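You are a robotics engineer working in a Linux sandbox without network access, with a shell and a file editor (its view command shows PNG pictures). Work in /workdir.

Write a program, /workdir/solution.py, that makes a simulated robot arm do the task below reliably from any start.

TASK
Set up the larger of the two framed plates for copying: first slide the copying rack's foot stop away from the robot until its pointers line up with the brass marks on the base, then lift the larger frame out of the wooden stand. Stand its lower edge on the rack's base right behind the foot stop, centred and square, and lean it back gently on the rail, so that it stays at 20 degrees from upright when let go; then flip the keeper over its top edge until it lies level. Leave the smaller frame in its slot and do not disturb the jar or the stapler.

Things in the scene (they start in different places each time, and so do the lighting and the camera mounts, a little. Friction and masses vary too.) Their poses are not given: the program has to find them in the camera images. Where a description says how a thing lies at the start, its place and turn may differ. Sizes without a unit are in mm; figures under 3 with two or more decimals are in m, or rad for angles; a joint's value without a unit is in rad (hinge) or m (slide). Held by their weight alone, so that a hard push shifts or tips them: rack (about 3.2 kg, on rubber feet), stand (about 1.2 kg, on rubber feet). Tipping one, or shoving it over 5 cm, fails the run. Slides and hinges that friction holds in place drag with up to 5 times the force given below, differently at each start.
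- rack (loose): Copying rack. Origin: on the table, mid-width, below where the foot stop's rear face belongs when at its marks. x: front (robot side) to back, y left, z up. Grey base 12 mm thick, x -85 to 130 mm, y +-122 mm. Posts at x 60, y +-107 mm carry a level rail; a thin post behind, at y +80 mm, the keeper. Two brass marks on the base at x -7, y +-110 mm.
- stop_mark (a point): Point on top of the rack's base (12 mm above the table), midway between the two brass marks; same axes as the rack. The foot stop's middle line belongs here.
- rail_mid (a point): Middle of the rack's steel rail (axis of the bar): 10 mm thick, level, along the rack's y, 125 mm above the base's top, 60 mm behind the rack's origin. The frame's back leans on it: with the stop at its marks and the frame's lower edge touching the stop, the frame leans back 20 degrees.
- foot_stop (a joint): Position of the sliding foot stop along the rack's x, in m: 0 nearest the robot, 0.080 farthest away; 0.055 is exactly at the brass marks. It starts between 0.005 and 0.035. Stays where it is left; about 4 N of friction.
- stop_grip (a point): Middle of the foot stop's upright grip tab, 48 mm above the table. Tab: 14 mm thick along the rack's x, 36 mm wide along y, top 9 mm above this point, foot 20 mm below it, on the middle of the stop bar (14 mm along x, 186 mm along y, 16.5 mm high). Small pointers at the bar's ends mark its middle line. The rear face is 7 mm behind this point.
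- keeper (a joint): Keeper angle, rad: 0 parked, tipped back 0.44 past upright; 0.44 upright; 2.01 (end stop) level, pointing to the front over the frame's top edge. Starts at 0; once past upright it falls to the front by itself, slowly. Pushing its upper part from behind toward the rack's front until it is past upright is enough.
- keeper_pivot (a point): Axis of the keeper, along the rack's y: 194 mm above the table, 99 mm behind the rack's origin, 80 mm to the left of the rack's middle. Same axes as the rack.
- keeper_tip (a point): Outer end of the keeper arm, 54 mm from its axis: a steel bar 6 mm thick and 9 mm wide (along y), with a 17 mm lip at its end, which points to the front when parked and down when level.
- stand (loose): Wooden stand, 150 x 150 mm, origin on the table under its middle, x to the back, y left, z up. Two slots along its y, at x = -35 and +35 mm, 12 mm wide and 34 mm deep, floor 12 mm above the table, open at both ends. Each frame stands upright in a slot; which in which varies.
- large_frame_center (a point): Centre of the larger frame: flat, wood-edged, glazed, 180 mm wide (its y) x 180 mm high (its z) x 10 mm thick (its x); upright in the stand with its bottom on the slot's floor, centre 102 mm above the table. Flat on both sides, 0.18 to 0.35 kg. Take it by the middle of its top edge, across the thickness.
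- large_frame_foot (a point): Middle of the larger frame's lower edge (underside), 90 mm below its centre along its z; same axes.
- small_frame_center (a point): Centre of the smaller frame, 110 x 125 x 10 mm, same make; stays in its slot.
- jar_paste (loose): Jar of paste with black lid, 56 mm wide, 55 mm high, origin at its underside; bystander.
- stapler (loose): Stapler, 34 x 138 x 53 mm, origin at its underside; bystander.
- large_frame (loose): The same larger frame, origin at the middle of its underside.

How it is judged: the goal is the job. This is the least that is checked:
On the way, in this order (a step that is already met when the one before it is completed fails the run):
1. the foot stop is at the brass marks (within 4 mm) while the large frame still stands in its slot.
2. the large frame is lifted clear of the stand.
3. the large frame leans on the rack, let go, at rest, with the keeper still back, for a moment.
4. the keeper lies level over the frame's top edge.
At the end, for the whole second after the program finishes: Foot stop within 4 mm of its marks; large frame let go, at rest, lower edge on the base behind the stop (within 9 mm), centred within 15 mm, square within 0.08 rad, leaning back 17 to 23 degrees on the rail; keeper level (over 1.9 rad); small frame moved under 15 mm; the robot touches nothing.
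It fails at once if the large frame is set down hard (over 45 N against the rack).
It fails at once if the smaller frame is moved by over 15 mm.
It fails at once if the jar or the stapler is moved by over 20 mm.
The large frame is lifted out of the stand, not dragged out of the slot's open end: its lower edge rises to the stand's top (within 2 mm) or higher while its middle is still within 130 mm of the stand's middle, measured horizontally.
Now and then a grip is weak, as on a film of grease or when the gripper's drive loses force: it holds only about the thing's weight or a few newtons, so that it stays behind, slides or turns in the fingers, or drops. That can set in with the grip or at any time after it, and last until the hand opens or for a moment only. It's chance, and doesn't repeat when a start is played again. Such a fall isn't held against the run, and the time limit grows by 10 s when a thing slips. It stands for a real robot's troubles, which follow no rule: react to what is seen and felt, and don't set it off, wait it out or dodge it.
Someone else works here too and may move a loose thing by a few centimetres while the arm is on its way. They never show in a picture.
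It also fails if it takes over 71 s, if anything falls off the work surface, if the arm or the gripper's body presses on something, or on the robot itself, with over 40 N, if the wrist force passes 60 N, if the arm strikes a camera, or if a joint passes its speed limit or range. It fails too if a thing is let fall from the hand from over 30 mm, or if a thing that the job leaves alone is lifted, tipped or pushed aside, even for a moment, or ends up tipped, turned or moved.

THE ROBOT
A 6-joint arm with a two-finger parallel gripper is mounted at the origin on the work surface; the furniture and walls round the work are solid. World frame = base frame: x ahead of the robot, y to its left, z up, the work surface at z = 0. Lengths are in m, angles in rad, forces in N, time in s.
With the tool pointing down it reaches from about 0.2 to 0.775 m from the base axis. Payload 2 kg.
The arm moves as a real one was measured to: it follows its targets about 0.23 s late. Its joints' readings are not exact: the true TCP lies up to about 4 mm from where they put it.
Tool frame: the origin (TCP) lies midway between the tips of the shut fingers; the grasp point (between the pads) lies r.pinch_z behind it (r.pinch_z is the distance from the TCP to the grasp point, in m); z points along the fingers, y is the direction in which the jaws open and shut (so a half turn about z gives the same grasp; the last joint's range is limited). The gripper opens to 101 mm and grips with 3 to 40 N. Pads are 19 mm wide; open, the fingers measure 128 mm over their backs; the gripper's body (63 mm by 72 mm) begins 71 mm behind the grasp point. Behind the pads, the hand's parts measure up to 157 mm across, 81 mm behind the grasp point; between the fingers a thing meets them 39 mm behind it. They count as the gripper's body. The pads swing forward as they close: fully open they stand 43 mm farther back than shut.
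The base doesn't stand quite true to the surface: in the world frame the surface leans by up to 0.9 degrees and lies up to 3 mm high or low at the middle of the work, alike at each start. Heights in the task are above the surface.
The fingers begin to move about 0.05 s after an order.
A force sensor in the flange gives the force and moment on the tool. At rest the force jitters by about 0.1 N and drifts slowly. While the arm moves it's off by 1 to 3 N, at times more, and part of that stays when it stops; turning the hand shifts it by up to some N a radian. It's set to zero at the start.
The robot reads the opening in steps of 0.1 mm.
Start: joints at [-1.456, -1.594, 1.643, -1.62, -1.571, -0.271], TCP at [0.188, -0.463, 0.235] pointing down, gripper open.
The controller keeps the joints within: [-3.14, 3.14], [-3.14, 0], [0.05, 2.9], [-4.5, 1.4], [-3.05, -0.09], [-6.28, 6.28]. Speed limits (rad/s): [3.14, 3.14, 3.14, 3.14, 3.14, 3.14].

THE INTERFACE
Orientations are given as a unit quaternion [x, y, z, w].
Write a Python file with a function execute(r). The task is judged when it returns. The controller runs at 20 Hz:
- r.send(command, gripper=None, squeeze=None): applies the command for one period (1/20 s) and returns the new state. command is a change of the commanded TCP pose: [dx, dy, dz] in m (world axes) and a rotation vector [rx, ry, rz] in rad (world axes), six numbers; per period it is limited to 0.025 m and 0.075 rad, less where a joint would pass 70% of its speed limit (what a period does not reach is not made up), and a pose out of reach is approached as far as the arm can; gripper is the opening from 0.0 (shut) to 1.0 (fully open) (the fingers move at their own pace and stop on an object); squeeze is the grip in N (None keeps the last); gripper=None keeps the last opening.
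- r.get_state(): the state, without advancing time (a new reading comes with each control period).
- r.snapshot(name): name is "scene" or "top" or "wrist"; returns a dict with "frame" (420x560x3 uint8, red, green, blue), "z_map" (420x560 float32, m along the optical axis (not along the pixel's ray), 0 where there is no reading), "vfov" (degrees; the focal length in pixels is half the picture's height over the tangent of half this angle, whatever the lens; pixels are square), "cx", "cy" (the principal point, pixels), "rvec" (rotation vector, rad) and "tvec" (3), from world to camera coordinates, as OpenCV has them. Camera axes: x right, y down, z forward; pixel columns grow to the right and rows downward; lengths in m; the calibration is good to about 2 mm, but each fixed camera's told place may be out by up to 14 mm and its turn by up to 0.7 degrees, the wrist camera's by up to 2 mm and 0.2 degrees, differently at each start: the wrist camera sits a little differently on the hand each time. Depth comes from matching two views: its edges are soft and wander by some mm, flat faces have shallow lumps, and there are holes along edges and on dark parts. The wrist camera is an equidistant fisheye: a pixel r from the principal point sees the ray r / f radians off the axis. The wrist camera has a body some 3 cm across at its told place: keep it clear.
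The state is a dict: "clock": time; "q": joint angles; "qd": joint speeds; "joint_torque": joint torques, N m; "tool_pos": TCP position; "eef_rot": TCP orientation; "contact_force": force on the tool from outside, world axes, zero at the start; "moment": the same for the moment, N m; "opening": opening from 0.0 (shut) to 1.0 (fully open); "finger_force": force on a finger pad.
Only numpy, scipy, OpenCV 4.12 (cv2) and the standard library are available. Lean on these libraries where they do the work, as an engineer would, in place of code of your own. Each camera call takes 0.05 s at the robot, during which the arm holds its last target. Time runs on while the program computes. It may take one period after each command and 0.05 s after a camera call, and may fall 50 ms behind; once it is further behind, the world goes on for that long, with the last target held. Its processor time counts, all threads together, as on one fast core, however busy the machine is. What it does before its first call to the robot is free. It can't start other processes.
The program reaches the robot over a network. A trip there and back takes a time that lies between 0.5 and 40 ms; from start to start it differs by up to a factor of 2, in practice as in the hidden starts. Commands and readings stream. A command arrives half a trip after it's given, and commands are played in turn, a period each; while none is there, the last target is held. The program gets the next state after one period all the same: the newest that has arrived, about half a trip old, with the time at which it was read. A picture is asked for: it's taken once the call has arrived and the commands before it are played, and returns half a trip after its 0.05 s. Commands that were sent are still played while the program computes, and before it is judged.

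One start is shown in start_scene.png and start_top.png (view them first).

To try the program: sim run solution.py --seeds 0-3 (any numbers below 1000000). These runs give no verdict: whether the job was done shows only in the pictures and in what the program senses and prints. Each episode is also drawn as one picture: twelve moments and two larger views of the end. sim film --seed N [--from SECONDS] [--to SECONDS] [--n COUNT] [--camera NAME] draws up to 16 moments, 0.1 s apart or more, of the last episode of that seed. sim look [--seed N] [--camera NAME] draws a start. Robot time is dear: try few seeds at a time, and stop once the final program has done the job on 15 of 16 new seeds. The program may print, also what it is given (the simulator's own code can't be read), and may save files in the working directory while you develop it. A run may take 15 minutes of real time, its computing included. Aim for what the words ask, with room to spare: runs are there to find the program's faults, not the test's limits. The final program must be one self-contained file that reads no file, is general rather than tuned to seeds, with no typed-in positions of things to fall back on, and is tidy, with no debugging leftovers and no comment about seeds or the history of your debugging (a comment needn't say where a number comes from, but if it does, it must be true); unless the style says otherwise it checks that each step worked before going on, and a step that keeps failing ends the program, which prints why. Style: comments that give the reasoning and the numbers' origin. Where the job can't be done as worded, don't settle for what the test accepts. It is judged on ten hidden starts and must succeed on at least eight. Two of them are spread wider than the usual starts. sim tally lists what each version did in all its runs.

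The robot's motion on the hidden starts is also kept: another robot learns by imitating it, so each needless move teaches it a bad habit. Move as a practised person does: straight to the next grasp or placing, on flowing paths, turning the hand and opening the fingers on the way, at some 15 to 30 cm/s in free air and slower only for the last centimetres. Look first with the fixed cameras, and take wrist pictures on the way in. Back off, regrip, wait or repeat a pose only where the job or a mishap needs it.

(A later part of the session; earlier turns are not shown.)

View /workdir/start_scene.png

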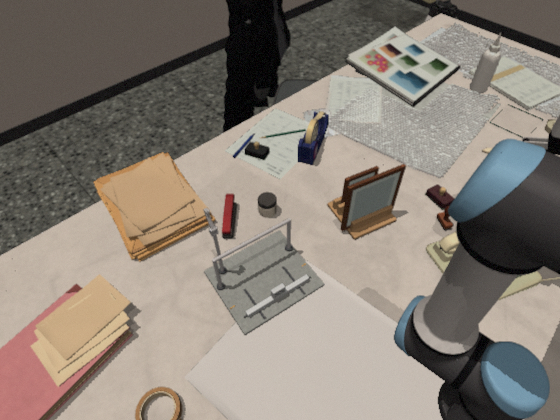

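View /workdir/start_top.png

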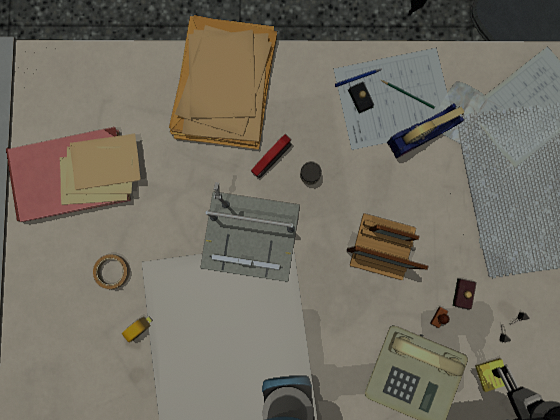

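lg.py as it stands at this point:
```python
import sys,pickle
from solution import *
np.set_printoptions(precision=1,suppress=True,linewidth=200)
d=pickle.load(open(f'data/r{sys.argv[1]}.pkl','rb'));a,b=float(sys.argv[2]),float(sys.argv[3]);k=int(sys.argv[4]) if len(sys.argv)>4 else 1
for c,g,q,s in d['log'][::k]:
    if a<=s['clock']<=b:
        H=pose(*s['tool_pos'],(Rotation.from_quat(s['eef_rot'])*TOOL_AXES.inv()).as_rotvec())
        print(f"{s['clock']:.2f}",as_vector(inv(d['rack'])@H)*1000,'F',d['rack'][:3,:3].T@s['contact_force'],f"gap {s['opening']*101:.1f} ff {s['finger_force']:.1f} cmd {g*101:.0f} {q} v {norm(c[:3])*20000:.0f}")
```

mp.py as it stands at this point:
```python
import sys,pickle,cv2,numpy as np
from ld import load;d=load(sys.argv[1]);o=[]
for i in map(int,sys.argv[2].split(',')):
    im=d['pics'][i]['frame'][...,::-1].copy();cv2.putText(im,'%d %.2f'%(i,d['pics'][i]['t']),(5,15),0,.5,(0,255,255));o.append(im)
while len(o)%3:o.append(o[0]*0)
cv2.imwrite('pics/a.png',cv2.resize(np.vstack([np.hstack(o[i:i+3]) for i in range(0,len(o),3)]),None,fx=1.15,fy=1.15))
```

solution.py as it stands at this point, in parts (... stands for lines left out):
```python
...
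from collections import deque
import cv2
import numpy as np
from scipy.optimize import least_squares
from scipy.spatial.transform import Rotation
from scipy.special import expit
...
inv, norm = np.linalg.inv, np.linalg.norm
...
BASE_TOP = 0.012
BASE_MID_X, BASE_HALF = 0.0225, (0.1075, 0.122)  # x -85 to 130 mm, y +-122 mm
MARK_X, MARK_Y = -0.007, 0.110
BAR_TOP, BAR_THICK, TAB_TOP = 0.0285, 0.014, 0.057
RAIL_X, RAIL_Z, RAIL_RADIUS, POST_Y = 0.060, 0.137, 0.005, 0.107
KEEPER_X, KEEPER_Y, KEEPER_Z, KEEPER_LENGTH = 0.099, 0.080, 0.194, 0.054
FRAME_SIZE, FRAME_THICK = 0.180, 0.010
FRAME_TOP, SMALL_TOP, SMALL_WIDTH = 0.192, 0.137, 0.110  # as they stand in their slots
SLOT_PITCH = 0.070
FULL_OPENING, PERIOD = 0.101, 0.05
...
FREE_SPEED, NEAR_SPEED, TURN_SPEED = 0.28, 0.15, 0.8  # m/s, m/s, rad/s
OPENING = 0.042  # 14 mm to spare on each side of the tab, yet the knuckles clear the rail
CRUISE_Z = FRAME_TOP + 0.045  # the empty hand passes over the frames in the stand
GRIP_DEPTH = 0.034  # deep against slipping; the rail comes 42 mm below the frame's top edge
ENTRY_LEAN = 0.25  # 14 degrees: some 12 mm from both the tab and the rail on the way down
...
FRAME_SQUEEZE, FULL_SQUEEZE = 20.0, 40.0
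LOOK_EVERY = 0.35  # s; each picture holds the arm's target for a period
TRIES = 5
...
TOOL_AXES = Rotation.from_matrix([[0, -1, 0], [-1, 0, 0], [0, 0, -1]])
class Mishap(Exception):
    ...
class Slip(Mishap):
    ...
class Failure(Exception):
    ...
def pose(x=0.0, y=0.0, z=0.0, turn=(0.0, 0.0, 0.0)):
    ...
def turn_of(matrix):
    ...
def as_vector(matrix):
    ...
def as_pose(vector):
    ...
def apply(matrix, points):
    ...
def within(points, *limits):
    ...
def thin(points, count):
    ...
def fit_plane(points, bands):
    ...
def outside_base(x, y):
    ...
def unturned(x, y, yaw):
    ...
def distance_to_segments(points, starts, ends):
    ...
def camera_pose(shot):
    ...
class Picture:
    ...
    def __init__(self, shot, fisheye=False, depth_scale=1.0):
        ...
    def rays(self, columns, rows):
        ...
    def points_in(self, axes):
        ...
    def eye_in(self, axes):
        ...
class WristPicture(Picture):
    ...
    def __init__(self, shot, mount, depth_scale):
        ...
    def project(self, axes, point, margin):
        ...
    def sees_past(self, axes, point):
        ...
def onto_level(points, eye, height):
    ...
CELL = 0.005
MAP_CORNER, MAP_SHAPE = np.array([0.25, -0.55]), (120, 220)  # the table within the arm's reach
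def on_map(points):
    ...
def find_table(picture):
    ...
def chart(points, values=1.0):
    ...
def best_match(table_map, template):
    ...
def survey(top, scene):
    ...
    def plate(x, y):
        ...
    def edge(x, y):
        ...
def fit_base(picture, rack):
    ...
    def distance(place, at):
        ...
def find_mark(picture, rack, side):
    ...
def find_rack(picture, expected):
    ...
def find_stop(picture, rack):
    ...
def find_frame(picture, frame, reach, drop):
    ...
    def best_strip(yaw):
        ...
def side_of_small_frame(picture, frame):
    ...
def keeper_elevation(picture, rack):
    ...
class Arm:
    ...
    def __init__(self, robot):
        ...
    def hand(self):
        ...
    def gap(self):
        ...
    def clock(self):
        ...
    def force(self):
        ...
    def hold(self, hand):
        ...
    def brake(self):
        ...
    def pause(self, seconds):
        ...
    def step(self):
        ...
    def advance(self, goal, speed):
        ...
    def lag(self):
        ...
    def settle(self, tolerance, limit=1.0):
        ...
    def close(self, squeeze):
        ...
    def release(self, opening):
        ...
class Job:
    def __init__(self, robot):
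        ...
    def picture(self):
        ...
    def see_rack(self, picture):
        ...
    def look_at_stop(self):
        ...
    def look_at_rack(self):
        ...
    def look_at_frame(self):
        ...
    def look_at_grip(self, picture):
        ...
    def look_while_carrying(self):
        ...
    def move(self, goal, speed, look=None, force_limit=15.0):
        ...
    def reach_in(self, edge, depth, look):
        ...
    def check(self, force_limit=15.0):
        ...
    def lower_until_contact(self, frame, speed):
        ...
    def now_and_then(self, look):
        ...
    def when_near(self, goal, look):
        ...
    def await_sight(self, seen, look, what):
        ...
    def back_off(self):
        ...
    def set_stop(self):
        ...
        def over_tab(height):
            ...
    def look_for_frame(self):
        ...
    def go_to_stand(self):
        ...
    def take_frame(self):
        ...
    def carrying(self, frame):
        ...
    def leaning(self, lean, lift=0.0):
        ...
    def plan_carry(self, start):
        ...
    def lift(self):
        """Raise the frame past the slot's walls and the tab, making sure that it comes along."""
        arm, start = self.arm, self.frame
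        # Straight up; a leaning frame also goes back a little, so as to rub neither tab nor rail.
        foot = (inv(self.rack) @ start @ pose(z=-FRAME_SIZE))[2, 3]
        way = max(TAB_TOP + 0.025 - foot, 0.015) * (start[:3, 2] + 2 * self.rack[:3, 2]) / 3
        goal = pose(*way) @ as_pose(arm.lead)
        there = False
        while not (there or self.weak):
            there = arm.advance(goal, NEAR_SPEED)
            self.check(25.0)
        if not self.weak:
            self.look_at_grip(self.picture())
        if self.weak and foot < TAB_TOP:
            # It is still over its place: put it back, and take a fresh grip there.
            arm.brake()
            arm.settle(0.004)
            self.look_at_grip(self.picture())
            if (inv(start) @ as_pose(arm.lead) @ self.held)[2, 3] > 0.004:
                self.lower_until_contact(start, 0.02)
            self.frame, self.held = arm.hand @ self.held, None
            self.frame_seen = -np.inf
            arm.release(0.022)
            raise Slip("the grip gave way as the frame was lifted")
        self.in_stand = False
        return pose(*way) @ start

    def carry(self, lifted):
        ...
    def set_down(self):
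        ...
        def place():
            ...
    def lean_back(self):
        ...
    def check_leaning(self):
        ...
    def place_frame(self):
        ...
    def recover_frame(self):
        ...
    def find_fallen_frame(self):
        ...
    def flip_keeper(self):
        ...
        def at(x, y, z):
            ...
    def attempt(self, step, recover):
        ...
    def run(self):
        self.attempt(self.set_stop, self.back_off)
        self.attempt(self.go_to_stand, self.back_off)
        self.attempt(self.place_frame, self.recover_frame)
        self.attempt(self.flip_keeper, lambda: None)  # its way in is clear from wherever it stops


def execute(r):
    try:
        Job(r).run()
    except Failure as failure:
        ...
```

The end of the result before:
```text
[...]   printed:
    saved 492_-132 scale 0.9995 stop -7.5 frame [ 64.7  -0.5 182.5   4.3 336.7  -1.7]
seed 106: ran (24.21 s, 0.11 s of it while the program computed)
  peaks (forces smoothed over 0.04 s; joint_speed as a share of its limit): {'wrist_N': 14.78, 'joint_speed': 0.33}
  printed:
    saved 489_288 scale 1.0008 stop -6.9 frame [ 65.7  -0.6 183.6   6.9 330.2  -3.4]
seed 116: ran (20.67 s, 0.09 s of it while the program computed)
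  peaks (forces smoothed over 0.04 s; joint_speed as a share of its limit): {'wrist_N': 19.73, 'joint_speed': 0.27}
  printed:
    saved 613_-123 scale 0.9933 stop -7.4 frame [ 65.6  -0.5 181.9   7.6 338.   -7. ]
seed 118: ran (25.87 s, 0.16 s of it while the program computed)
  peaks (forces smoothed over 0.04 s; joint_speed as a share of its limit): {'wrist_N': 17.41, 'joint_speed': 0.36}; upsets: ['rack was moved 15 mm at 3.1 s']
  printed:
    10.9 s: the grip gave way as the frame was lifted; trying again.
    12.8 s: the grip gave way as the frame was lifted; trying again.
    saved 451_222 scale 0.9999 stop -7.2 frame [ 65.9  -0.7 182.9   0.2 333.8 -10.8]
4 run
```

```bash
cd /workdir; grep -v while data/r451*.txt | sed -n 16,36p; python3 lg.py 451_222 9.8 14.8 2; python3 lg.py 460_206 10.7 14 3
```

View /workdir/pics/film_81_127.png

```text
9.03 #15 look_at_frame hand [ 227.2 -266.7  241. ]  frame* [ 227.5 -262.2  191.2   -0.     0.   442.1]
9.43 #16 look_at_frame hand [ 229.1 -266.4  200.2]  frame* [ 227.9 -263.2  191.4   -0.     0.   443.5]
10.32 > lift
10.72 #17 look_at_grip hand [ 227.9 -263.2  166.3]  held [ 0.2 -0.6 25.3  0.   0.   0. ]
10.93 > take_frame
10.97 #18 look_at_frame hand [ 227.9 -263.2  169.4]  frame* [ 229.3 -263.6  191.8   -0.     0.   431.5]
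11.78 > lift
12.28 #19 look_at_grip hand [ 229.3 -263.6  183.1]  held [0.3 0.1 8.5 0.  0.  0. ]
12.57 #20 look_at_grip hand [ 229.5 -263.6  209.7]  held [ -3.4   2.1 -18.3   0.    0.    0. ]
12.78 > take_frame
12.83 #21 look_at_frame hand [ 229.3 -263.6  212.8]  frame* [ 227.9 -263.4  192.3   -0.     0.   435. ]
13.23 #22 look_at_frame hand [ 229.2 -263.6  204. ]  frame* [ 226.2 -263.8  192.    -0.    -0.   432.2]
14.03 > lift
14.53 #23 look_at_grip hand [ 226.3 -263.7  183.2]  held [ 0.3 -1.3 32.5  0.   0.   0. ]
14.53 > carry
15.08 #24 look_at_grip hand [ 226.5 -263.5  263.4]  held [ 0.3 -1.3 32.5  0.   0.   0. ]
15.48 #25 look_at_grip hand [ 208.9 -242.8  312.1]  held [ 0.3 -1.2 32.5  0.   0.   0. ]
15.88 #26 look_at_grip hand [ 152.2 -174.6  317.4]  held [ 0.2 -1.2 32.5  0.   0.   0. ]
16.24 #27 look_at_grip hand [ 104.2 -120.2  317.2]  held [ 0.4 -1.2 32.6  0.   0.   0. ]
16.64 #28 look_at_grip hand [ 56.3 -61.4 317. ]  held [ 0.3 -1.2 32.6  0.   0.   0. ]
16.74 > set_down
9.82 [ 228.3 -264.6  164.6   -1.5    1.   441.9] F [ 0.3  0.7 -0.6] gap 42.0 ff 0.0 cmd 42 40.0 v 0
9.93 [ 228.3 -264.5  161.2   -1.6    0.9  442.6] F [-0.1  0.6  0.2] gap 42.0 ff 0.0 cmd 42 40.0 v 0
10.03 [ 228.2 -264.4  159.5   -1.6    0.9  443.1] F [ 0.3 -0.1 -0.1] gap 36.9 ff 0.0 cmd 0 20.0 v 0
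10.12 [ 228.2 -264.4  158.8   -1.6    0.8  443.3] F [-0.2 -0.1 -0.2] gap 24.3 ff 0.0 cmd 0 20.0 v 0
10.22 [ 228.2 -264.4  158.4   -1.6    0.8  443.3] F [ 0.1 -0.2  0.3] gap 11.5 ff 0.0 cmd 0 20.0 v 0
10.32 [ 228.3 -264.4  158.5   -1.8    0.3  443.4] F [ 0.2 -0.4  2.3] gap 9.5 ff 18.1 cmd 0 20.0 v 0
10.43 [ 228.3 -264.4  158.5   -1.8    0.3  443.4] F [ 0.2 -0.4  0.8] gap 9.5 ff 17.9 cmd 0 20.0 v 50
10.53 [ 228.1 -264.4  159.4   -1.4    1.2  443.4] F [-0.7 -0.5 -1.2] gap 9.6 ff 12.1 cmd 0 20.0 v 100
10.62 [ 228.2 -264.4  163.3   -1.4    1.2  443.4] F [ 1.   0.2 -1.4] gap 9.7 ff 11.3 cmd 0 40.0 v 0
10.72 [ 228.3 -264.4  167.1   -1.7    0.7  443.4] F [ 0.2 -1.  -0.9] gap 9.7 ff 9.6 cmd 0 40.0 v 0
10.88 [ 228.3 -264.4  169.6   -1.7    0.6  443.4] F [ 0.3 -0.5 -0. ] gap 14.7 ff 0.0 cmd 22 40.0 v 0
10.97 [ 228.3 -264.4  170.3   -1.7    0.6  443.4] F [-0.1 -0.5 -0.5] gap 22.0 ff 0.0 cmd 22 40.0 v 0
11.12 [ 228.3 -264.4  170.5   -1.7    0.6  443.4] F [-0.2 -0.2 -0.2] gap 22.0 ff 0.0 cmd 22 40.0 v 27
11.22 [ 228.4 -264.4  170.    -1.7    0.5  442.6] F [-0.1  0.2  0.3] gap 22.0 ff 0.0 cmd 22 40.0 v 41
11.32 [ 228.6 -264.5  168.    -1.7    0.5  440.6] F [-0.4  0.2  1. ] gap 22.0 ff 0.0 cmd 22 40.0 v 41
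11.43 [ 228.9 -264.6  164.9   -1.7    0.6  437.6] F [0.6 0.1 0.2] gap 22.0 ff 0.0 cmd 22 40.0 v 14
11.53 [ 229.2 -264.7  161.9   -1.6    0.8  434.7] F [ 0.2 -0.3  0.1] gap 22.0 ff 0.0 cmd 22 40.0 v 0
11.62 [ 229.4 -264.7  160.1   -1.6    0.9  433. ] F [ 0.2 -0.3 -0.1] gap 16.9 ff 0.0 cmd 0 20.0 v 0
11.72 [ 229.7 -264.7  159.6   -1.9    0.1  432.1] F [-1.1  0.6  5.9] gap 9.5 ff 18.1 cmd 0 20.0 v 0
11.82 [ 229.8 -264.7  159.6   -2.1   -0.5  431.7] F [-1.5  1.1  8.5] gap 9.5 ff 18.3 cmd 0 20.0 v 25
11.93 [ 229.6 -264.8  159.5   -1.9    0.4  431.6] F [ 0.5 -0.2  0.1] gap 9.5 ff 17.3 cmd 0 20.0 v 75
12.03 [ 229.4 -264.7  161.5   -1.4    1.5  431.5] F [-0.7 -0.4 -1.5] gap 9.5 ff 17.2 cmd 0 20.0 v 125
12.12 [ 229.4 -264.7  167.6   -1.3    1.7  431.5] F [ 0.  -0.4 -1.9] gap 9.5 ff 17.1 cmd 0 20.0 v 150
12.22 [ 229.6 -264.7  177.8   -1.3    1.6  431.4] F [-0.1  0.4 -1.6] gap 9.1 ff 17.2 cmd 0 20.0 v 150
12.38 [ 229.9 -264.8  197.    -1.7    0.9  431.4] F [ 0.4 -0.2  0.2] gap 1.6 ff 0.0 cmd 0 20.0 v 0
12.47 [ 230.  -264.7  206.1   -2.     0.   431.4] F [ 0.6  0.3 -0.6] gap 0.0 ff 0.0 cmd 0 20.0 v 0
12.57 [ 229.8 -264.7  210.6   -1.9    0.2  431.4] F [-0.7 -0.4  0.8] gap -0.0 ff 0.0 cmd 0 20.0 v 0
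12.73 [ 229.7 -264.7  213.1   -1.7    0.5  431.4] F [ 0.2 -0.2 -0.3] gap 5.1 ff 0.0 cmd 22 20.0 v 0
12.83 [ 229.7 -264.7  213.7   -1.7    0.6  431.4] F [ 0.2 -0.  -0.5] gap 17.7 ff 0.0 cmd 22 20.0 v 0
12.98 [ 229.7 -264.7  213.9   -1.7    0.6  431.4] F [ 0.2 -0.1 -0.1] gap 22.0 ff 0.0 cmd 22 20.0 v 50
13.08 [ 229.7 -264.7  212.7   -1.8    0.4  431.5] F [0.  0.4 0.8] gap 22.0 ff 0.0 cmd 22 20.0 v 100
13.18 [ 229.6 -264.7  208.5   -1.9    0.2  431.7] F [-0.2  0.9  2. ] gap 22.0 ff 0.0 cmd 22 20.0 v 150
13.33 [ 229.3 -264.7  195.2   -1.7    0.6  432.6] F [ 0.  -0.5  0.7] gap 22.0 ff 0.0 cmd 22 20.0 v 126
13.43 [ 229.  -264.7  185.9   -1.7    0.7  433.1] F [0.6 0.3 0.6] gap 22.0 ff 0.0 cmd 22 20.0 v 84
13.53 [ 228.5 -264.7  176.5   -1.6    0.8  433.3] F [ 0.  -0.6  0.8] gap 22.0 ff 0.0 cmd 22 20.0 v 35
13.63 [ 227.8 -264.8  168.6   -1.5    1.   433. ] F [ 0.3 -0.5  0.1] gap 22.0 ff 0.0 cmd 22 20.0 v 8
13.73 [ 227.2 -264.9  163.5   -1.5    1.1  432.6] F [ 0.4 -0.6 -0.6] gap 22.0 ff 0.0 cmd 22 20.0 v 0
13.83 [ 226.9 -264.9  161.    -1.6    0.9  432.3] F [ 0.  -0.2  0.4] gap 22.0 ff 0.0 cmd 0 20.0 v 0
13.93 [ 226.7 -265.   159.7   -1.6    0.9  432.2] F [ 0.  -0.5  0.4] gap 10.6 ff 0.0 cmd 0 20.0 v 0
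14.03 [ 226.9 -264.9  159.7   -2.    -0.5  432.2] F [0.1 0.2 5.7] gap 9.5 ff 18.6 cmd 0 20.0 v 0
14.13 [ 226.9 -264.9  159.7   -2.1   -0.8  432.2] F [0.1 0.6 5. ] gap 9.5 ff 18.4 cmd 0 20.0 v 50
14.23 [ 226.5 -264.9  160.3   -1.5    0.8  432.2] F [ 1.  -0.1 -3.7] gap 9.5 ff 17.3 cmd 0 20.0 v 100
14.33 [ 226.4 -264.8  164.2   -1.1    1.4  432.3] F [ 1.5 -0.2 -3.1] gap 9.5 ff 17.3 cmd 0 20.0 v 150
14.43 [ 226.5 -264.8  172.4   -1.     1.5  432.3] F [ 1.8 -0.9 -5.5] gap 9.5 ff 17.4 cmd 0 20.0 v 150
14.53 [ 226.7 -264.8  184.1   -1.1    1.4  432.2] F [ 1.2 -1.  -4.7] gap 9.5 ff 17.4 cmd 0 20.0 v 133
14.68 [ 226.8 -264.9  202.6   -1.5    1.   432.1] F [-0.   0.2 -3.1] gap 9.5 ff 17.6 cmd 0 20.0 v 157
14.78 [ 226.6 -264.9  214.1   -1.3    1.6  432.1] F [-0.1  1.1 -3. ] gap 9.5 ff 17.6 cmd 0 20.0 v 180
10.78 [ 159.7 -339.7  166.8   -0.3    1.9  655.8] F [ 0.3  0.  -3. ] gap 9.5 ff 17.6 cmd 0 20.0 v 150
10.93 [ 159.9 -339.8  182.8   -0.7    1.6  655.8] F [-0.9 -0.6 -2.4] gap 8.8 ff 42.2 cmd 0 40.0 v 0
11.07 [ 160.  -339.8  193.8   -1.2    1.   655.8] F [-1.1 -0.6 -3.2] gap 8.8 ff 42.3 cmd 0 40.0 v 0
11.28 [ 159.8 -339.7  197.9   -0.9    1.4  655.8] F [-0.7  0.1 -3.2] gap 8.8 ff 42.3 cmd 0 40.0 v 7
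11.43 [ 159.8 -339.7  198.2   -0.9    1.4  655.8] F [-0.7  0.2 -3. ] gap 8.8 ff 42.3 cmd 0 40.0 v 17
11.57 [ 159.8 -339.6  196.9   -0.8    1.4  655.8] F [-0.3 -0.2 -3.1] gap 8.8 ff 42.3 cmd 0 40.0 v 20
11.72 [ 159.9 -339.5  194.6   -0.8    1.5  655.8] F [-0.  -0.  -2.7] gap 8.8 ff 42.3 cmd 0 40.0 v 20
11.88 [ 160.  -339.5  191.7   -0.8    1.5  655.8] F [ 0.  -0.6 -2.8] gap 8.8 ff 42.3 cmd 0 40.0 v 20
12.03 [ 160.1 -339.4  188.8   -0.8    1.5  655.8] F [-0.6 -0.4 -3.2] gap 8.8 ff 42.3 cmd 0 40.0 v 20
12.18 [ 160.2 -339.3  185.8   -0.8    1.5  655.8] F [-0.3 -0.2 -2.5] gap 8.8 ff 42.3 cmd 0 40.0 v 20
12.32 [ 160.3 -339.2  182.8   -0.8    1.5  655.8] F [-0.7 -0.2 -2.2] gap 8.8 ff 42.3 cmd 0 40.0 v 20
12.47 [ 160.3 -339.2  179.8   -0.8    1.5  655.8] F [ 0.1  0.2 -2.6] gap 8.8 ff 42.3 cmd 0 40.0 v 20
12.62 [ 160.4 -339.1  176.8   -0.8    1.5  655.8] F [-0.7  0.  -2.9] gap 8.8 ff 42.3 cmd 0 40.0 v 20
12.78 [ 160.5 -339.   173.8   -0.8    1.5  655.8] F [-0.7  0.2 -2.3] gap 8.8 ff 42.3 cmd 0 40.0 v 20
12.93 [ 160.6 -339.   170.8   -0.8    1.5  655.8] F [-0.5 -0.3 -2.7] gap 8.8 ff 42.3 cmd 0 40.0 v 20
13.07 [ 160.7 -338.9  167.8   -0.8    1.5  655.8] F [-0.4  0.  -2. ] gap 8.8 ff 42.2 cmd 0 40.0 v 20
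13.22 [ 160.8 -338.8  164.8   -0.8    1.5  655.8] F [-0.2 -0.  -2. ] gap 8.8 ff 42.2 cmd 0 40.0 v 18
13.38 [ 160.9 -338.7  161.9   -0.7    1.5  655.8] F [-1.2  0.2 -2. ] gap 8.8 ff 42.2 cmd 0 40.0 v 8
13.53 [ 161.  -338.7  159.8   -0.7    1.6  655.8] F [-0.3  0.2 -2.4] gap 8.8 ff 42.2 cmd 0 40.0 v 0
13.68 [ 161.1 -338.7  159.    -0.9    1.4  655.8] F [-0.1  0.4  0.6] gap 13.9 ff 0.0 cmd 22 40.0 v 0
13.88 [ 161.  -338.7  159.3   -0.8    1.4  655.8] F [-0.2 -0.   0.2] gap 22.0 ff 0.0 cmd 22 40.0 v 5
```

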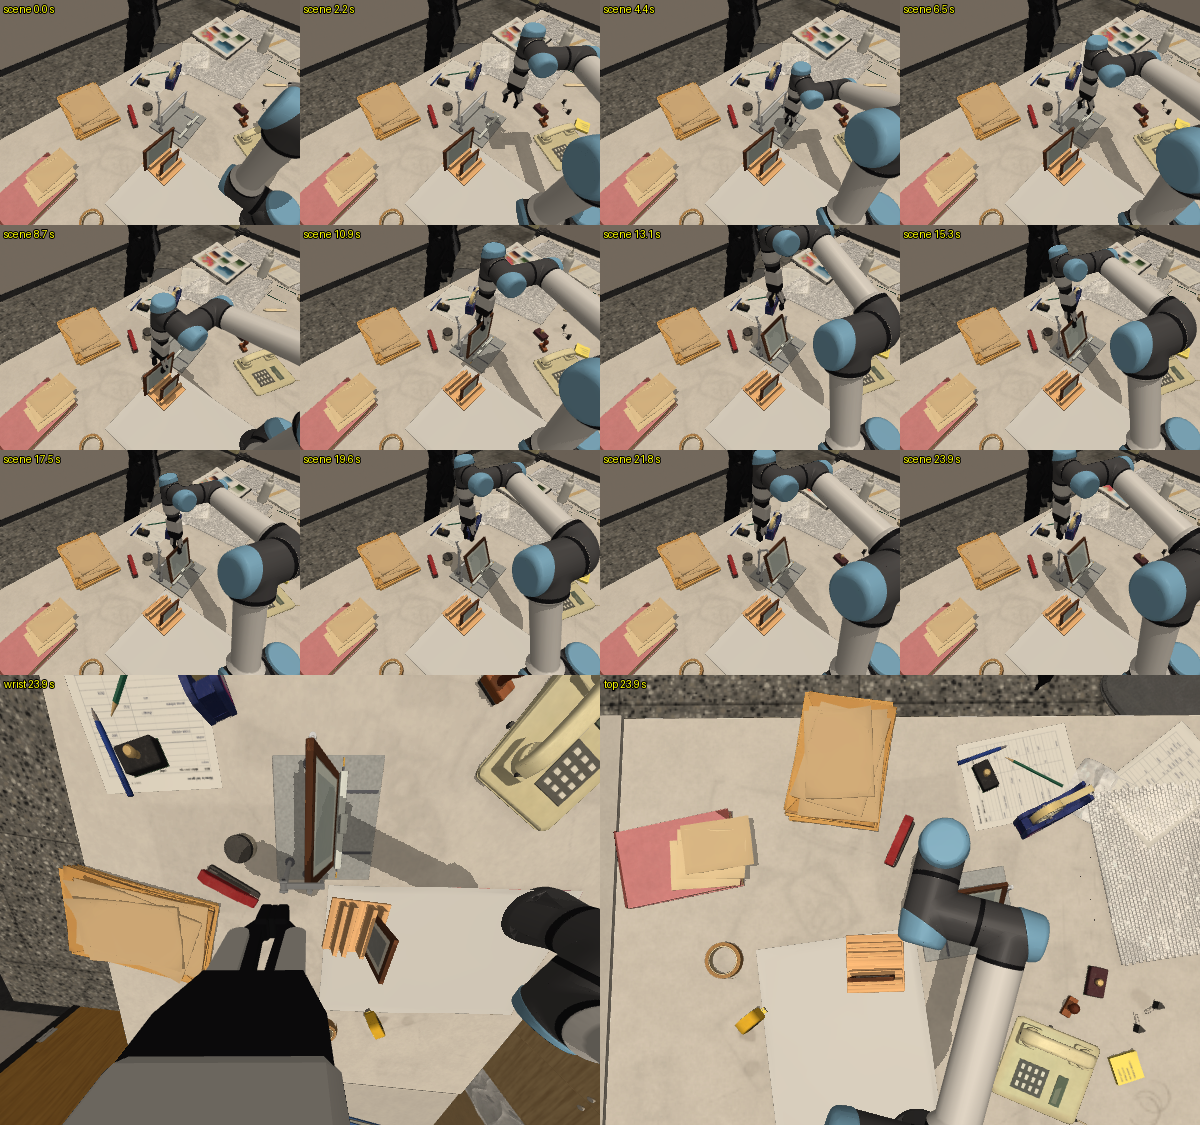

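```bash
cd /workdir; python3 - <<'E'
s=open('solution.py').read()
def rep(a,b):
    global s
    assert s.count(a)==1,(s.count(a),a)
    s=s.replace(a,b)
rep('''            arm.release(0.022)
''','''            # Unless it is back down in its slot, the fingers stay close so that it cannot topple.
            seated = self.in_stand and (inv(start) @ self.frame)[2, 3] < 0.008
            arm.release(OPENING if seated else 0.022)
''')
rep('''  # its way in is clear from wherever it stops
''','''  # its way in is clear from wherever it stops
        placed = inv(self.rack) @ self.frame
        _, lean, yaw = turn_of(placed)
        print(f"Done: stop {1000 * (self.stop_x - MARK_X):+.1f} mm from its marks; frame let go at "
              f"{np.degrees(lean):.1f} degrees, {1000 * placed[1, 3]:+.1f} mm off centre, "
              f"{yaw:+.3f} rad off square; keeper level.")
''')
open('solution.py','w').write(s)
E
awk 'length>100{print FILENAME":"FNR": "length}' solution.py; sed -n '1,60p;/def lean_back/,$p' solution.py; sim run solution.py --seeds 2000-2007 | grep -v "printed:"
```

```text
"""Set the larger framed plate up on the copying rack.

The fixed cameras say roughly where rack and frame are. Everything finer comes from wrist
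pictures taken on the way in, and is measured between two things in one picture (stop against
mark, frame against rack), so that the errors of the joints and the camera's mount cancel.

Poses are 4x4 matrices, lengths are in m. Rack, frame and hand all use the same axes: x to the
back, y left, z up. So the hand's x is the jaws' direction and its z points back up the fingers.
The frame's pose is that of the middle of its top edge, where it is seen and held.
"""
from collections import deque

import cv2
import numpy as np
from scipy.optimize import least_squares
from scipy.spatial.transform import Rotation
from scipy.special import expit

cv2.setNumThreads(1)  # all threads' time is charged, so more of them gain nothing
inv, norm = np.linalg.inv, np.linalg.norm

# Sizes from the task; heights are above the table.
BASE_TOP = 0.012
BASE_MID_X, BASE_HALF = 0.0225, (0.1075, 0.122)  # x -85 to 130 mm, y +-122 mm
MARK_X, MARK_Y = -0.007, 0.110
BAR_TOP, BAR_THICK, TAB_TOP = 0.0285, 0.014, 0.057
RAIL_X, RAIL_Z, RAIL_RADIUS, POST_Y = 0.060, 0.137, 0.005, 0.107
KEEPER_X, KEEPER_Y, KEEPER_Z, KEEPER_LENGTH = 0.099, 0.080, 0.194, 0.054
FRAME_SIZE, FRAME_THICK = 0.180, 0.010
FRAME_TOP, SMALL_TOP, SMALL_WIDTH = 0.192, 0.137, 0.110  # as they stand in their slots
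SLOT_PITCH = 0.070
FULL_OPENING, PERIOD = 0.101, 0.05

# Choices.
FREE_SPEED, NEAR_SPEED, TURN_SPEED = 0.28, 0.15, 0.8  # m/s, m/s, rad/s
OPENING = 0.042  # 14 mm to spare on each side of the tab, yet the knuckles clear the rail
CRUISE_Z = FRAME_TOP + 0.045  # the empty hand passes over the frames in the stand
GRIP_DEPTH = 0.034  # deep against slipping; the rail comes 42 mm below the frame's top edge
ENTRY_LEAN = 0.25  # 14 degrees: some 12 mm from both the tab and the rail on the way down
# The frame weighs 3.5 N at most; held with 20 N it should slide before it presses with 45 N.
FRAME_SQUEEZE, FULL_SQUEEZE = 20.0, 40.0
LOOK_EVERY = 0.35  # s; each picture holds the arm's target for a period
TRIES = 5

# The tool's axes in the hand's: the camera rides on the right, as it does at the start.
TOOL_AXES = Rotation.from_matrix([[0, -1, 0], [-1, 0, 0], [0, 0, -1]])


class Mishap(Exception):
    """A step went wrong in a way that another try may mend."""


class Slip(Mishap):
    """The frame has been put back and stands between the open fingers, ready for a fresh grip."""


class Failure(Exception):
    """The job cannot go on."""


    def lean_back(self):
        arm = self.arm
        standing = arm.hand
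        self.look_at_grip(self.picture())
        heel = standing @ self.held @ pose(FRAME_THICK / 2, 0.0, -FRAME_SIZE)
        if abs((inv(self.rack) @ heel)[2, 3] - BASE_TOP) > 0.006:
            raise Mishap("the frame does not stand on the base")

        # Turn about the heel until the back is half a millimetre from the rail.
        x, _, z = (inv(heel) @ self.rack @ pose(RAIL_X, 0.0, RAIL_Z))[:3, 3]
        more = np.arctan2(x, z) - (RAIL_RADIUS + 0.0005) / np.hypot(x, z)
        for share in (0.5, 1.0):
            self.move(lambda: heel @ pose(turn=(0.0, share * more, 0.0)) @ inv(heel) @ standing,
                      0.04, force_limit=30.0)
        arm.settle(0.001)
        self.frame, self.held = arm.hand @ self.held, None
        arm.release(0.030)

    def check_leaning(self):
        """Withdraw, and see on the way that frame and stop have stayed where they belong."""
        clear = self.frame @ pose(z=0.025)
        self.move(lambda: clear, NEAR_SPEED)
        picture = self.look_at_frame() or self.look_at_frame()
        if picture is None:
            raise Mishap("the frame is not where it was let go")
        # Soft depth runs the bar into the frame behind it: it may read 4 mm too far back.
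        stop_x = find_stop(picture, self.rack) if self.see_rack(picture) else None
        if stop_x is not None and not -0.004 < stop_x - MARK_X < 0.008:
            raise Failure("the foot stop was knocked off its marks")
        # The top edge goes 3 mm back for each degree of lean.
        error = inv(self.leaning(np.radians(20))) @ self.frame
        if np.any(abs(error[:3, 3]) > (0.007, 0.010, 0.007)) or abs(turn_of(error)[2]) > 0.05:
            raise Mishap("the frame does not lean where it should")

    def place_frame(self):
        if self.held is None:
            self.take_frame()
        self.carry(self.lift())
        self.set_down()
        self.lean_back()
        self.check_leaning()

    def recover_frame(self):
        """After a mishap, find out where the frame is, so that placing can start over."""
        arm = self.arm
        if self.held is not None:
            arm.pause(0.3)
            self.look_at_grip(self.picture())
            self.frame = arm.hand @ self.held
            return
        if self.in_stand:
            self.frame = self.slot
            if (inv(self.frame) @ arm.hand)[2, 3] < 0.01:
                self.back_off()
            arm.opening = OPENING
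        else:
            self.back_off()
            arm.pause(0.6)  # a frame that fell has come to rest by then
            self.find_fallen_frame()
        self.frame_seen = -np.inf

    def find_fallen_frame(self):
        """Look under the hand for a top edge that stands higher than rail and small frame."""
        hand = inv(self.rack) @ self.arm.hand
        height = FRAME_TOP + 0.02  # it may have landed on the stop or the stand
        expected = self.rack @ pose(*hand[:2, 3], height, (0.0, 0.0, turn_of(hand)[2]))
        picture = self.picture()
        self.see_rack(picture)
        frame = find_frame(picture, expected, 0.12, height - RAIL_Z - 0.012)
        if frame is None:
            raise Failure("the frame fell over, and lying down it is too wide for the jaws")
        # It stands upright, unless its top overhangs the rail: then its back rests on that.
        x, y, z = (inv(frame) @ self.rack @ pose(RAIL_X, 0.0, RAIL_Z))[:3, 3]
        touch = min((RAIL_RADIUS + FRAME_THICK / 2) / np.hypot(x, z), 1.0)
        lean = np.arctan2(-x, -z) + np.arcsin(touch)
        on_rail = abs(y) < POST_Y + 0.02 and 0 < lean < 0.8
        self.frame = frame @ pose(turn=(0.0, lean if on_rail else 0.0, 0.0))

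    # ---- step 3: the keeper

    def flip_keeper(self):
        arm = self.arm
        # The tips bear 33 mm above the axis. The parked keeper's top is 26 mm behind the axis
        # and the shut fingers are 27 mm thick, which leaves 16 mm to get round behind it.
        height, behind = KEEPER_Z + 0.033, KEEPER_X + 0.056
        # Beyond the reach of a hand that points down, point it outward; it is 0.33 m long.
        beyond = norm((self.rack @ pose(behind, KEEPER_Y))[:2, 3]) - 0.775
        tilt = (0.0, -np.clip(beyond / 0.33, 0.0, 0.25), 0.0)

        def at(x, y, z):
            return lambda: self.rack @ pose(x, y, z, tilt)

        self.move(at(KEEPER_X + 0.02, 0.01, height), 0.2, self.look_at_rack)
        arm.opening = 0.0
        self.move(at(behind, KEEPER_Y - 0.035, height), 0.2, self.look_at_rack)
        self.move(at(behind, KEEPER_Y, height), NEAR_SPEED, self.look_at_rack)
        # With the tips' middle over the axis the keeper is some 20 degrees past upright.
        self.move(at(KEEPER_X, KEEPER_Y, height), 0.08)
        arm.settle(0.008)
        # From higher up the camera sees past the fingers while the keeper falls.
        self.move(at(KEEPER_X, KEEPER_Y, height + 0.055), NEAR_SPEED)
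        end = arm.clock + 4.0
        while arm.clock < end:
            arm.pause(0.25)
            picture = self.picture()
            self.see_rack(picture)
            elevation = keeper_elevation(picture, self.rack)
            if elevation is not None and elevation < 0.06:
                return
        raise Mishap("the keeper does not lie level")

    # ---- all together

    def attempt(self, step, recover):
        for tries in range(1, TRIES + 1):
            try:
                return step()
            except Mishap as mishap:
                if tries == TRIES:
                    raise Failure(f"after {TRIES} tries, {mishap}") from mishap
                print(f"{self.arm.clock:.1f} s: {mishap}; trying again.")
                if not isinstance(mishap, Slip):
                    recover()

    def run(self):
        self.attempt(self.set_stop, self.back_off)
        self.attempt(self.go_to_stand, self.back_off)
        self.attempt(self.place_frame, self.recover_frame)
        self.attempt(self.flip_keeper, lambda: None)  # its way in is clear from wherever it stops
        placed = inv(self.rack) @ self.frame
        _, lean, yaw = turn_of(placed)
        print(f"Done: stop {1000 * (self.stop_x - MARK_X):+.1f} mm from its marks; frame let go at "
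              f"{np.degrees(lean):.1f} degrees, {1000 * placed[1, 3]:+.1f} mm off centre, "
              f"{yaw:+.3f} rad off square; keeper level.")


def execute(r):
    try:
        Job(r).run()
    except Failure as failure:
        print(f"Stopped: {failure}.")
seed 2000: ran (20.81 s, 0.07 s of it while the program computed)
  peaks (forces smoothed over 0.04 s; joint_speed as a share of its limit): {'wrist_N': 21.25, 'joint_speed': 0.35}; upsets: ['rack was moved 18 mm at 2.5 s']
    Done: stop -0.3 mm from its marks; frame let go at 19.3 degrees, -0.9 mm off centre, -0.004 rad off square; keeper level.
seed 2001: ran (21.34 s, 0.05 s of it while the program computed)
  peaks (forces smoothed over 0.04 s; joint_speed as a share of its limit): {'wrist_N': 21.09, 'joint_speed': 0.29}
    Done: stop -0.1 mm from its marks; frame let go at 19.3 degrees, -1.2 mm off centre, -0.003 rad off square; keeper level.
seed 2002: ran (22.76 s, 0.06 s of it while the program computed)
  peaks (forces smoothed over 0.04 s; joint_speed as a share of its limit): {'wrist_N': 22.09, 'joint_speed': 0.35}
    Done: stop -0.5 mm from its marks; frame let go at 19.3 degrees, -0.7 mm off centre, -0.011 rad off square; keeper level.
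seed 2003: ran (20.42 s, 0.07 s of it while the program computed)
  peaks (forces smoothed over 0.04 s; joint_speed as a share of its limit): {'wrist_N': 19.39, 'joint_speed': 0.27}
    Done: stop -0.1 mm from its marks; frame let go at 19.2 degrees, -0.8 mm off centre, -0.003 rad off square; keeper level.
seed 2004: ran (21.06 s, 0.07 s of it while the program computed)
  peaks (forces smoothed over 0.04 s; joint_speed as a share of its limit): {'wrist_N': 20.26, 'joint_speed': 0.32}; upsets: ['rack was moved 35 mm at 2.4 s']
    Done: stop -0.3 mm from its marks; frame let go at 19.2 degrees, +0.2 mm off centre, -0.011 rad off square; keeper level.
seed 2005: ran (21.47 s, 0.07 s of it while the program computed)
  peaks (forces smoothed over 0.04 s; joint_speed as a share of its limit): {'wrist_N': 21.56, 'joint_speed': 0.38}; upsets: ['rack was moved 27 mm at 2.4 s']
    Done: stop -0.7 mm from its marks; frame let go at 19.5 degrees, +0.3 mm off centre, -0.003 rad off square; keeper level.
seed 2006: ran (23.3 s, 0.07 s of it while the program computed)
  peaks (forces smoothed over 0.04 s; joint_speed as a share of its limit): {'wrist_N': 24.54, 'joint_speed': 0.32}; upsets: ['rack was moved 24 mm at 1.7 s']
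    Done: stop +0.2 mm from its marks; frame let go at 18.3 degrees, -0.2 mm off centre, -0.004 rad off square; keeper level.
seed 2007: ran (21.7 s, 0.05 s of it while the program computed)
  peaks (forces smoothed over 0.04 s; joint_speed as a share of its limit): {'wrist_N': 25.56, 'joint_speed': 0.3}; upsets: ['rack was moved 34 mm at 2.5 s']
    Done: stop -0.2 mm from its marks; frame let go at 19.1 degrees, -0.5 mm off centre, -0.004 rad off square; keeper level.
seed 2000 drawn, picture: /workdir/pics/film_95_2000.png
seed 2001 drawn, picture: /workdir/pics/film_95_2001.png
seed 2002 drawn, picture: /workdir/pics/film_95_2002.png
seed 2003 drawn, picture: /workdir/pics/film_95_2003.png
seed 2004 drawn, picture: /workdir/pics/film_95_2004.png
seed 2005 drawn, picture: /workdir/pics/film_95_2005.png
seed 2006 drawn, picture: /workdir/pics/film_95_2006.png
seed 2007 drawn, picture: /workdir/pics/film_95_2007.png
8 run
```

```bash
cd /workdir; sim run solution.py --seeds 2008-2015 | grep -v -e "printed:" -e drawn; sim tally | tail -4; python3 - <<'E'
import cv2,glob,numpy as np
o=[]
for s in range(2000,2016):
    im=cv2.imread(glob.glob(f'pics/film_*_{s}.png')[-1]);w=cv2.resize(im[715:925,230:440],None,fx=1.5,fy=1.5);t=cv2.resize(im[500:625,960:1140],(315,219))
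    x=np.vstack([w,t]);cv2.putText(x,str(s),(4,16),0,.6,(0,0,255),2);o.append(x)
o+=[o[0]*0]*2
cv2.imwrite('pics/a.png',np.vstack([np.hstack(o[i:i+6]) for i in (0,6,12)]))
E
```

View /workdir/pics/a.png

```text
seed 2008: ran (21.71 s, 0.05 s of it while the program computed)
  peaks (forces smoothed over 0.04 s; joint_speed as a share of its limit): {'wrist_N': 12.46, 'joint_speed': 0.32}
    Done: stop +0.2 mm from its marks; frame let go at 18.9 degrees, -0.8 mm off centre, +0.000 rad off square; keeper level.
seed 2009: ran (21.26 s, 0.05 s of it while the program computed)
  peaks (forces smoothed over 0.04 s; joint_speed as a share of its limit): {'wrist_N': 24.27, 'joint_speed': 0.31}; upsets: ['rack was moved 31 mm at 1.6 s']
    Done: stop -0.5 mm from its marks; frame let go at 19.1 degrees, +0.2 mm off centre, -0.005 rad off square; keeper level.
seed 2010: ran (20.14 s, 0.06 s of it while the program computed)
  peaks (forces smoothed over 0.04 s; joint_speed as a share of its limit): {'wrist_N': 16.92, 'joint_speed': 0.35}
    Done: stop -0.1 mm from its marks; frame let go at 19.0 degrees, +0.6 mm off centre, -0.000 rad off square; keeper level.
seed 2011: ran (21.9 s, 0.07 s of it while the program computed)
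  peaks (forces smoothed over 0.04 s; joint_speed as a share of its limit): {'wrist_N': 12.43, 'joint_speed': 0.33}; upsets: ['rack was moved 30 mm at 3.2 s']
    Done: stop +0.2 mm from its marks; frame let go at 18.9 degrees, -1.3 mm off centre, -0.008 rad off square; keeper level.
seed 2012: ran (21.97 s, 0.07 s of it while the program computed)
  peaks (forces smoothed over 0.04 s; joint_speed as a share of its limit): {'wrist_N': 18.81, 'joint_speed': 0.32}
    Done: stop +0.0 mm from its marks; frame let go at 19.1 degrees, -0.4 mm off centre, +0.004 rad off square; keeper level.
seed 2013: ran (22.65 s, 0.06 s of it while the program computed)
  peaks (forces smoothed over 0.04 s; joint_speed as a share of its limit): {'wrist_N': 20.44, 'joint_speed': 0.27}; upsets: ['rack was moved 24 mm at 2.8 s']
    Done: stop -0.2 mm from its marks; frame let go at 19.2 degrees, -1.0 mm off centre, -0.008 rad off square; keeper level.
seed 2014: ran (19.65 s, 0.07 s of it while the program computed)
  peaks (forces smoothed over 0.04 s; joint_speed as a share of its limit): {'wrist_N': 21.06, 'joint_speed': 0.32}; upsets: ['rack was moved 28 mm at 2.0 s']
    Done: stop -0.6 mm from its marks; frame let go at 19.4 degrees, +0.9 mm off centre, -0.004 rad off square; keeper level.
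seed 2015: ran (21.18 s, 0.09 s of it while the program computed)
  peaks (forces smoothed over 0.04 s; joint_speed as a share of its limit): {'wrist_N': 20.21, 'joint_speed': 0.29}; upsets: ['rack was moved 31 mm at 3.1 s']
    Done: stop -0.3 mm from its marks; frame let go at 19.3 degrees, -0.7 mm off centre, -0.002 rad off square; keeper level.
8 run
version 16, injF.py: 1 runs, on seeds 128; peak wrist force 18 N, highest fall 1 mm, largest shift of a thing to be left alone 0 mm
version 17, injG.py: 1 runs, on seeds 129; peak wrist force 21 N, highest fall 1 mm, largest shift of a thing to be left alone 0 mm
version 18, dbg.py: 4 runs, on seeds 102,106,116,118; peak wrist force 22 N, highest fall 0 mm, largest shift of a thing to be left alone 0 mm
version 19, solution.py as it stands: 16 runs, on seeds 2000-2015; peak wrist force 26 N, highest fall 0 mm, largest shift of a thing to be left alone 0 mm
```

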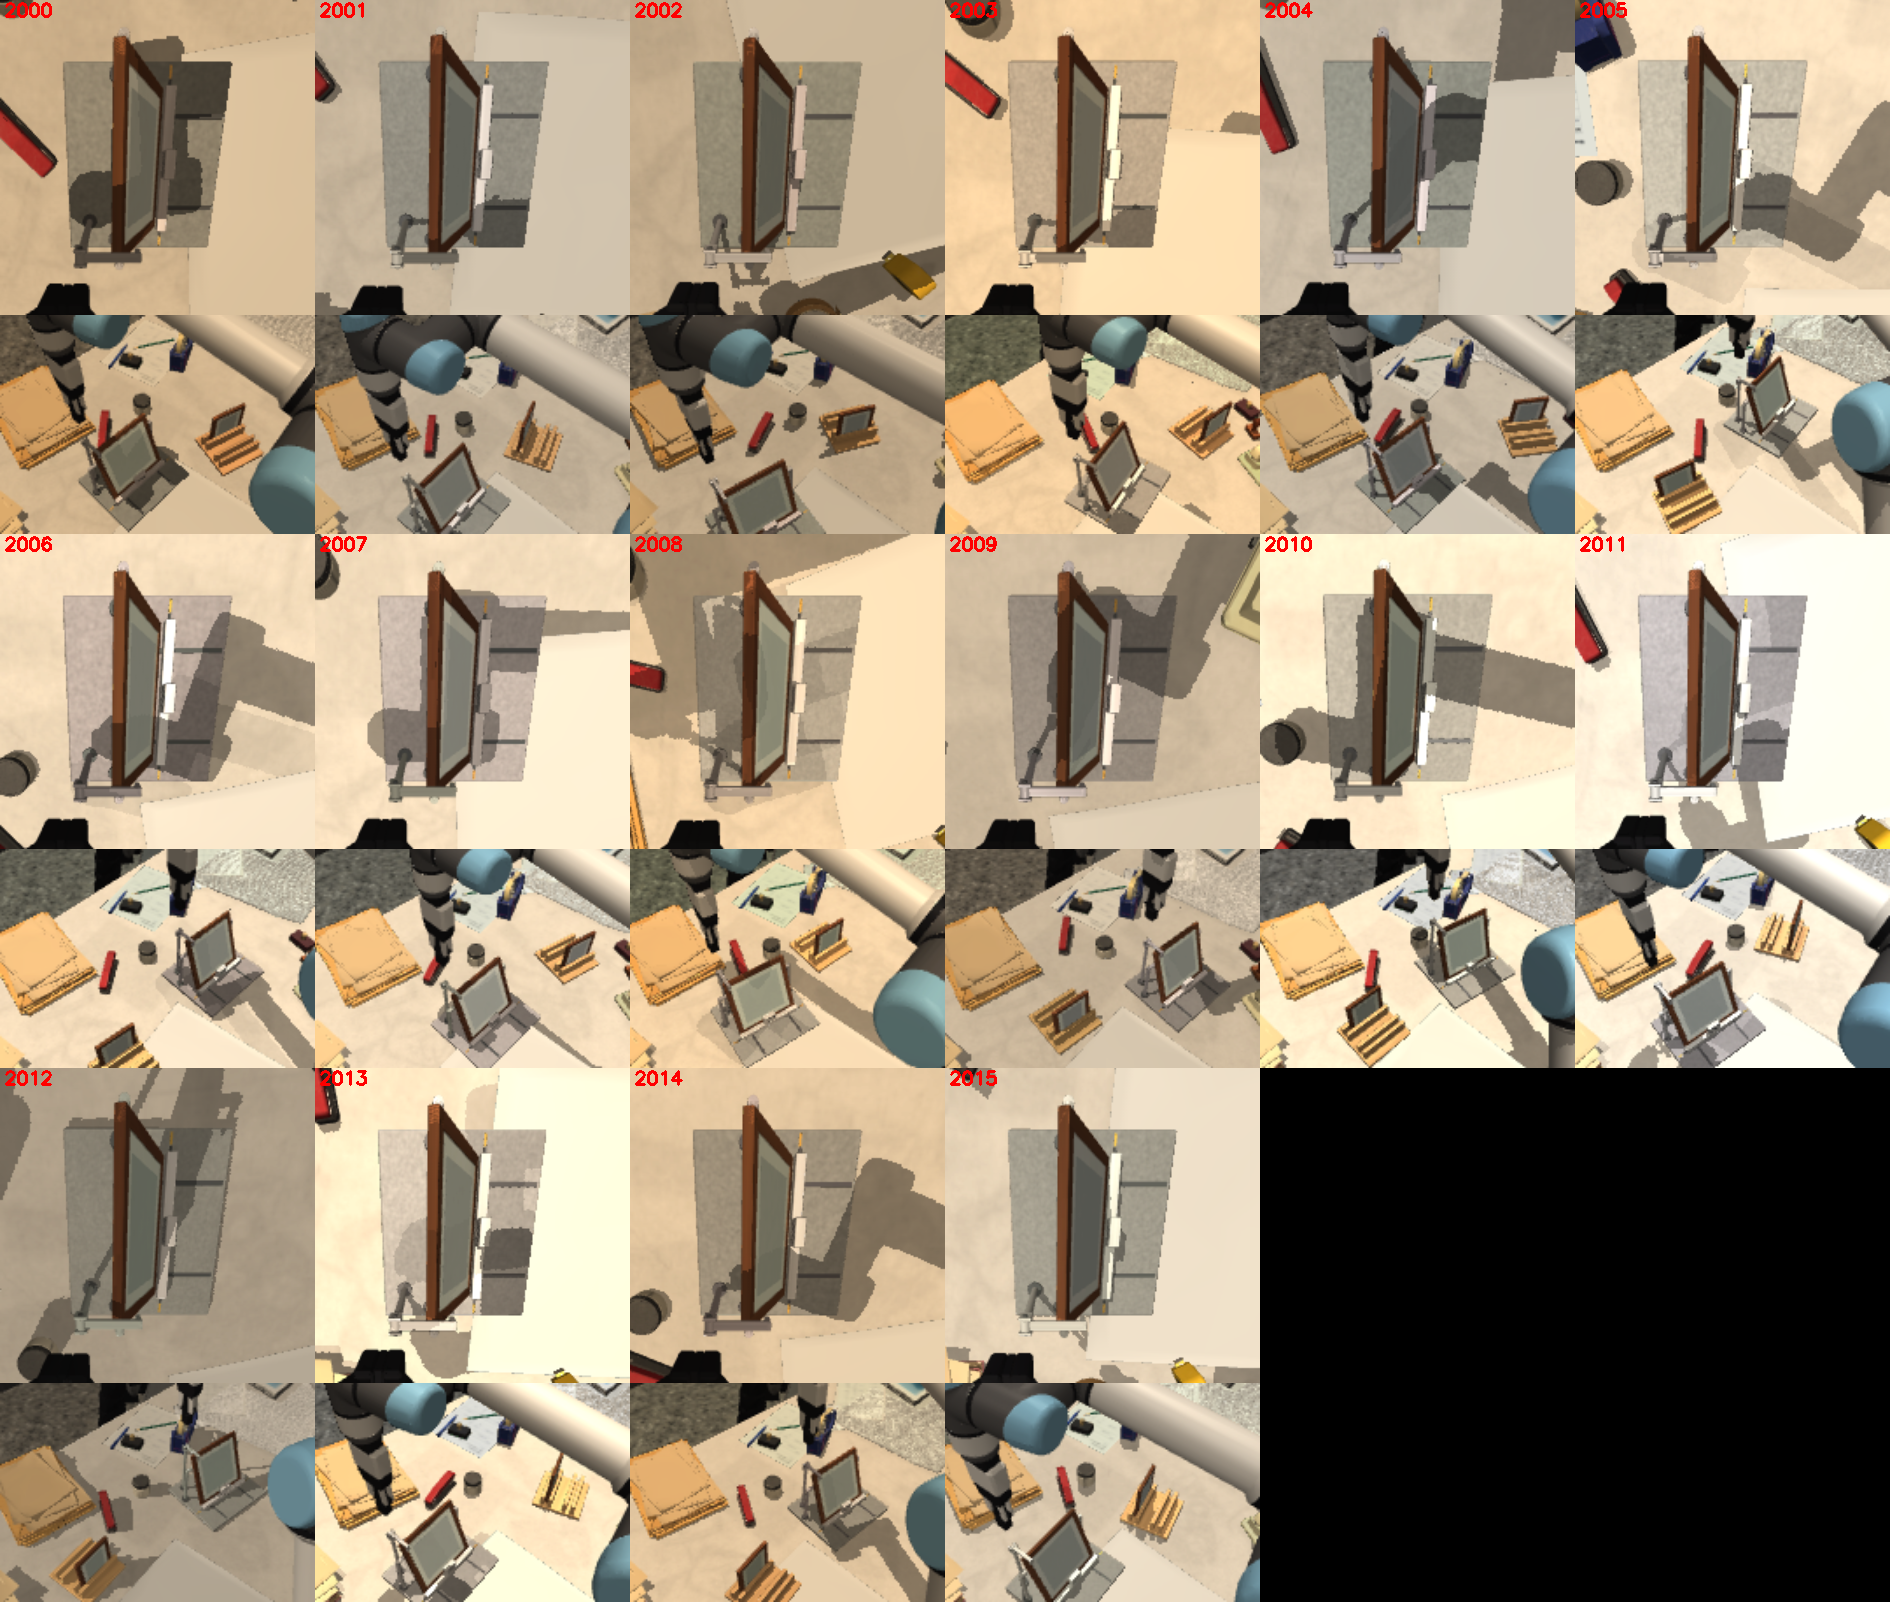

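```bash
cd /workdir; rm -rf data __pycache__ base.py cap.py cap2.py dbg.py ex1.py inj?.py ld.py lg.py mp.py rect.py t.py v?.py; ls; sim tally | tail -1
```

```text
pics
solution.py
start_scene.png
start_top.png
version 19, solution.py as it stands: 16 runs, on seeds 2000-2015; peak wrist force 26 N, highest fall 0 mm, largest shift of a thing to be left alone 0 mm
```

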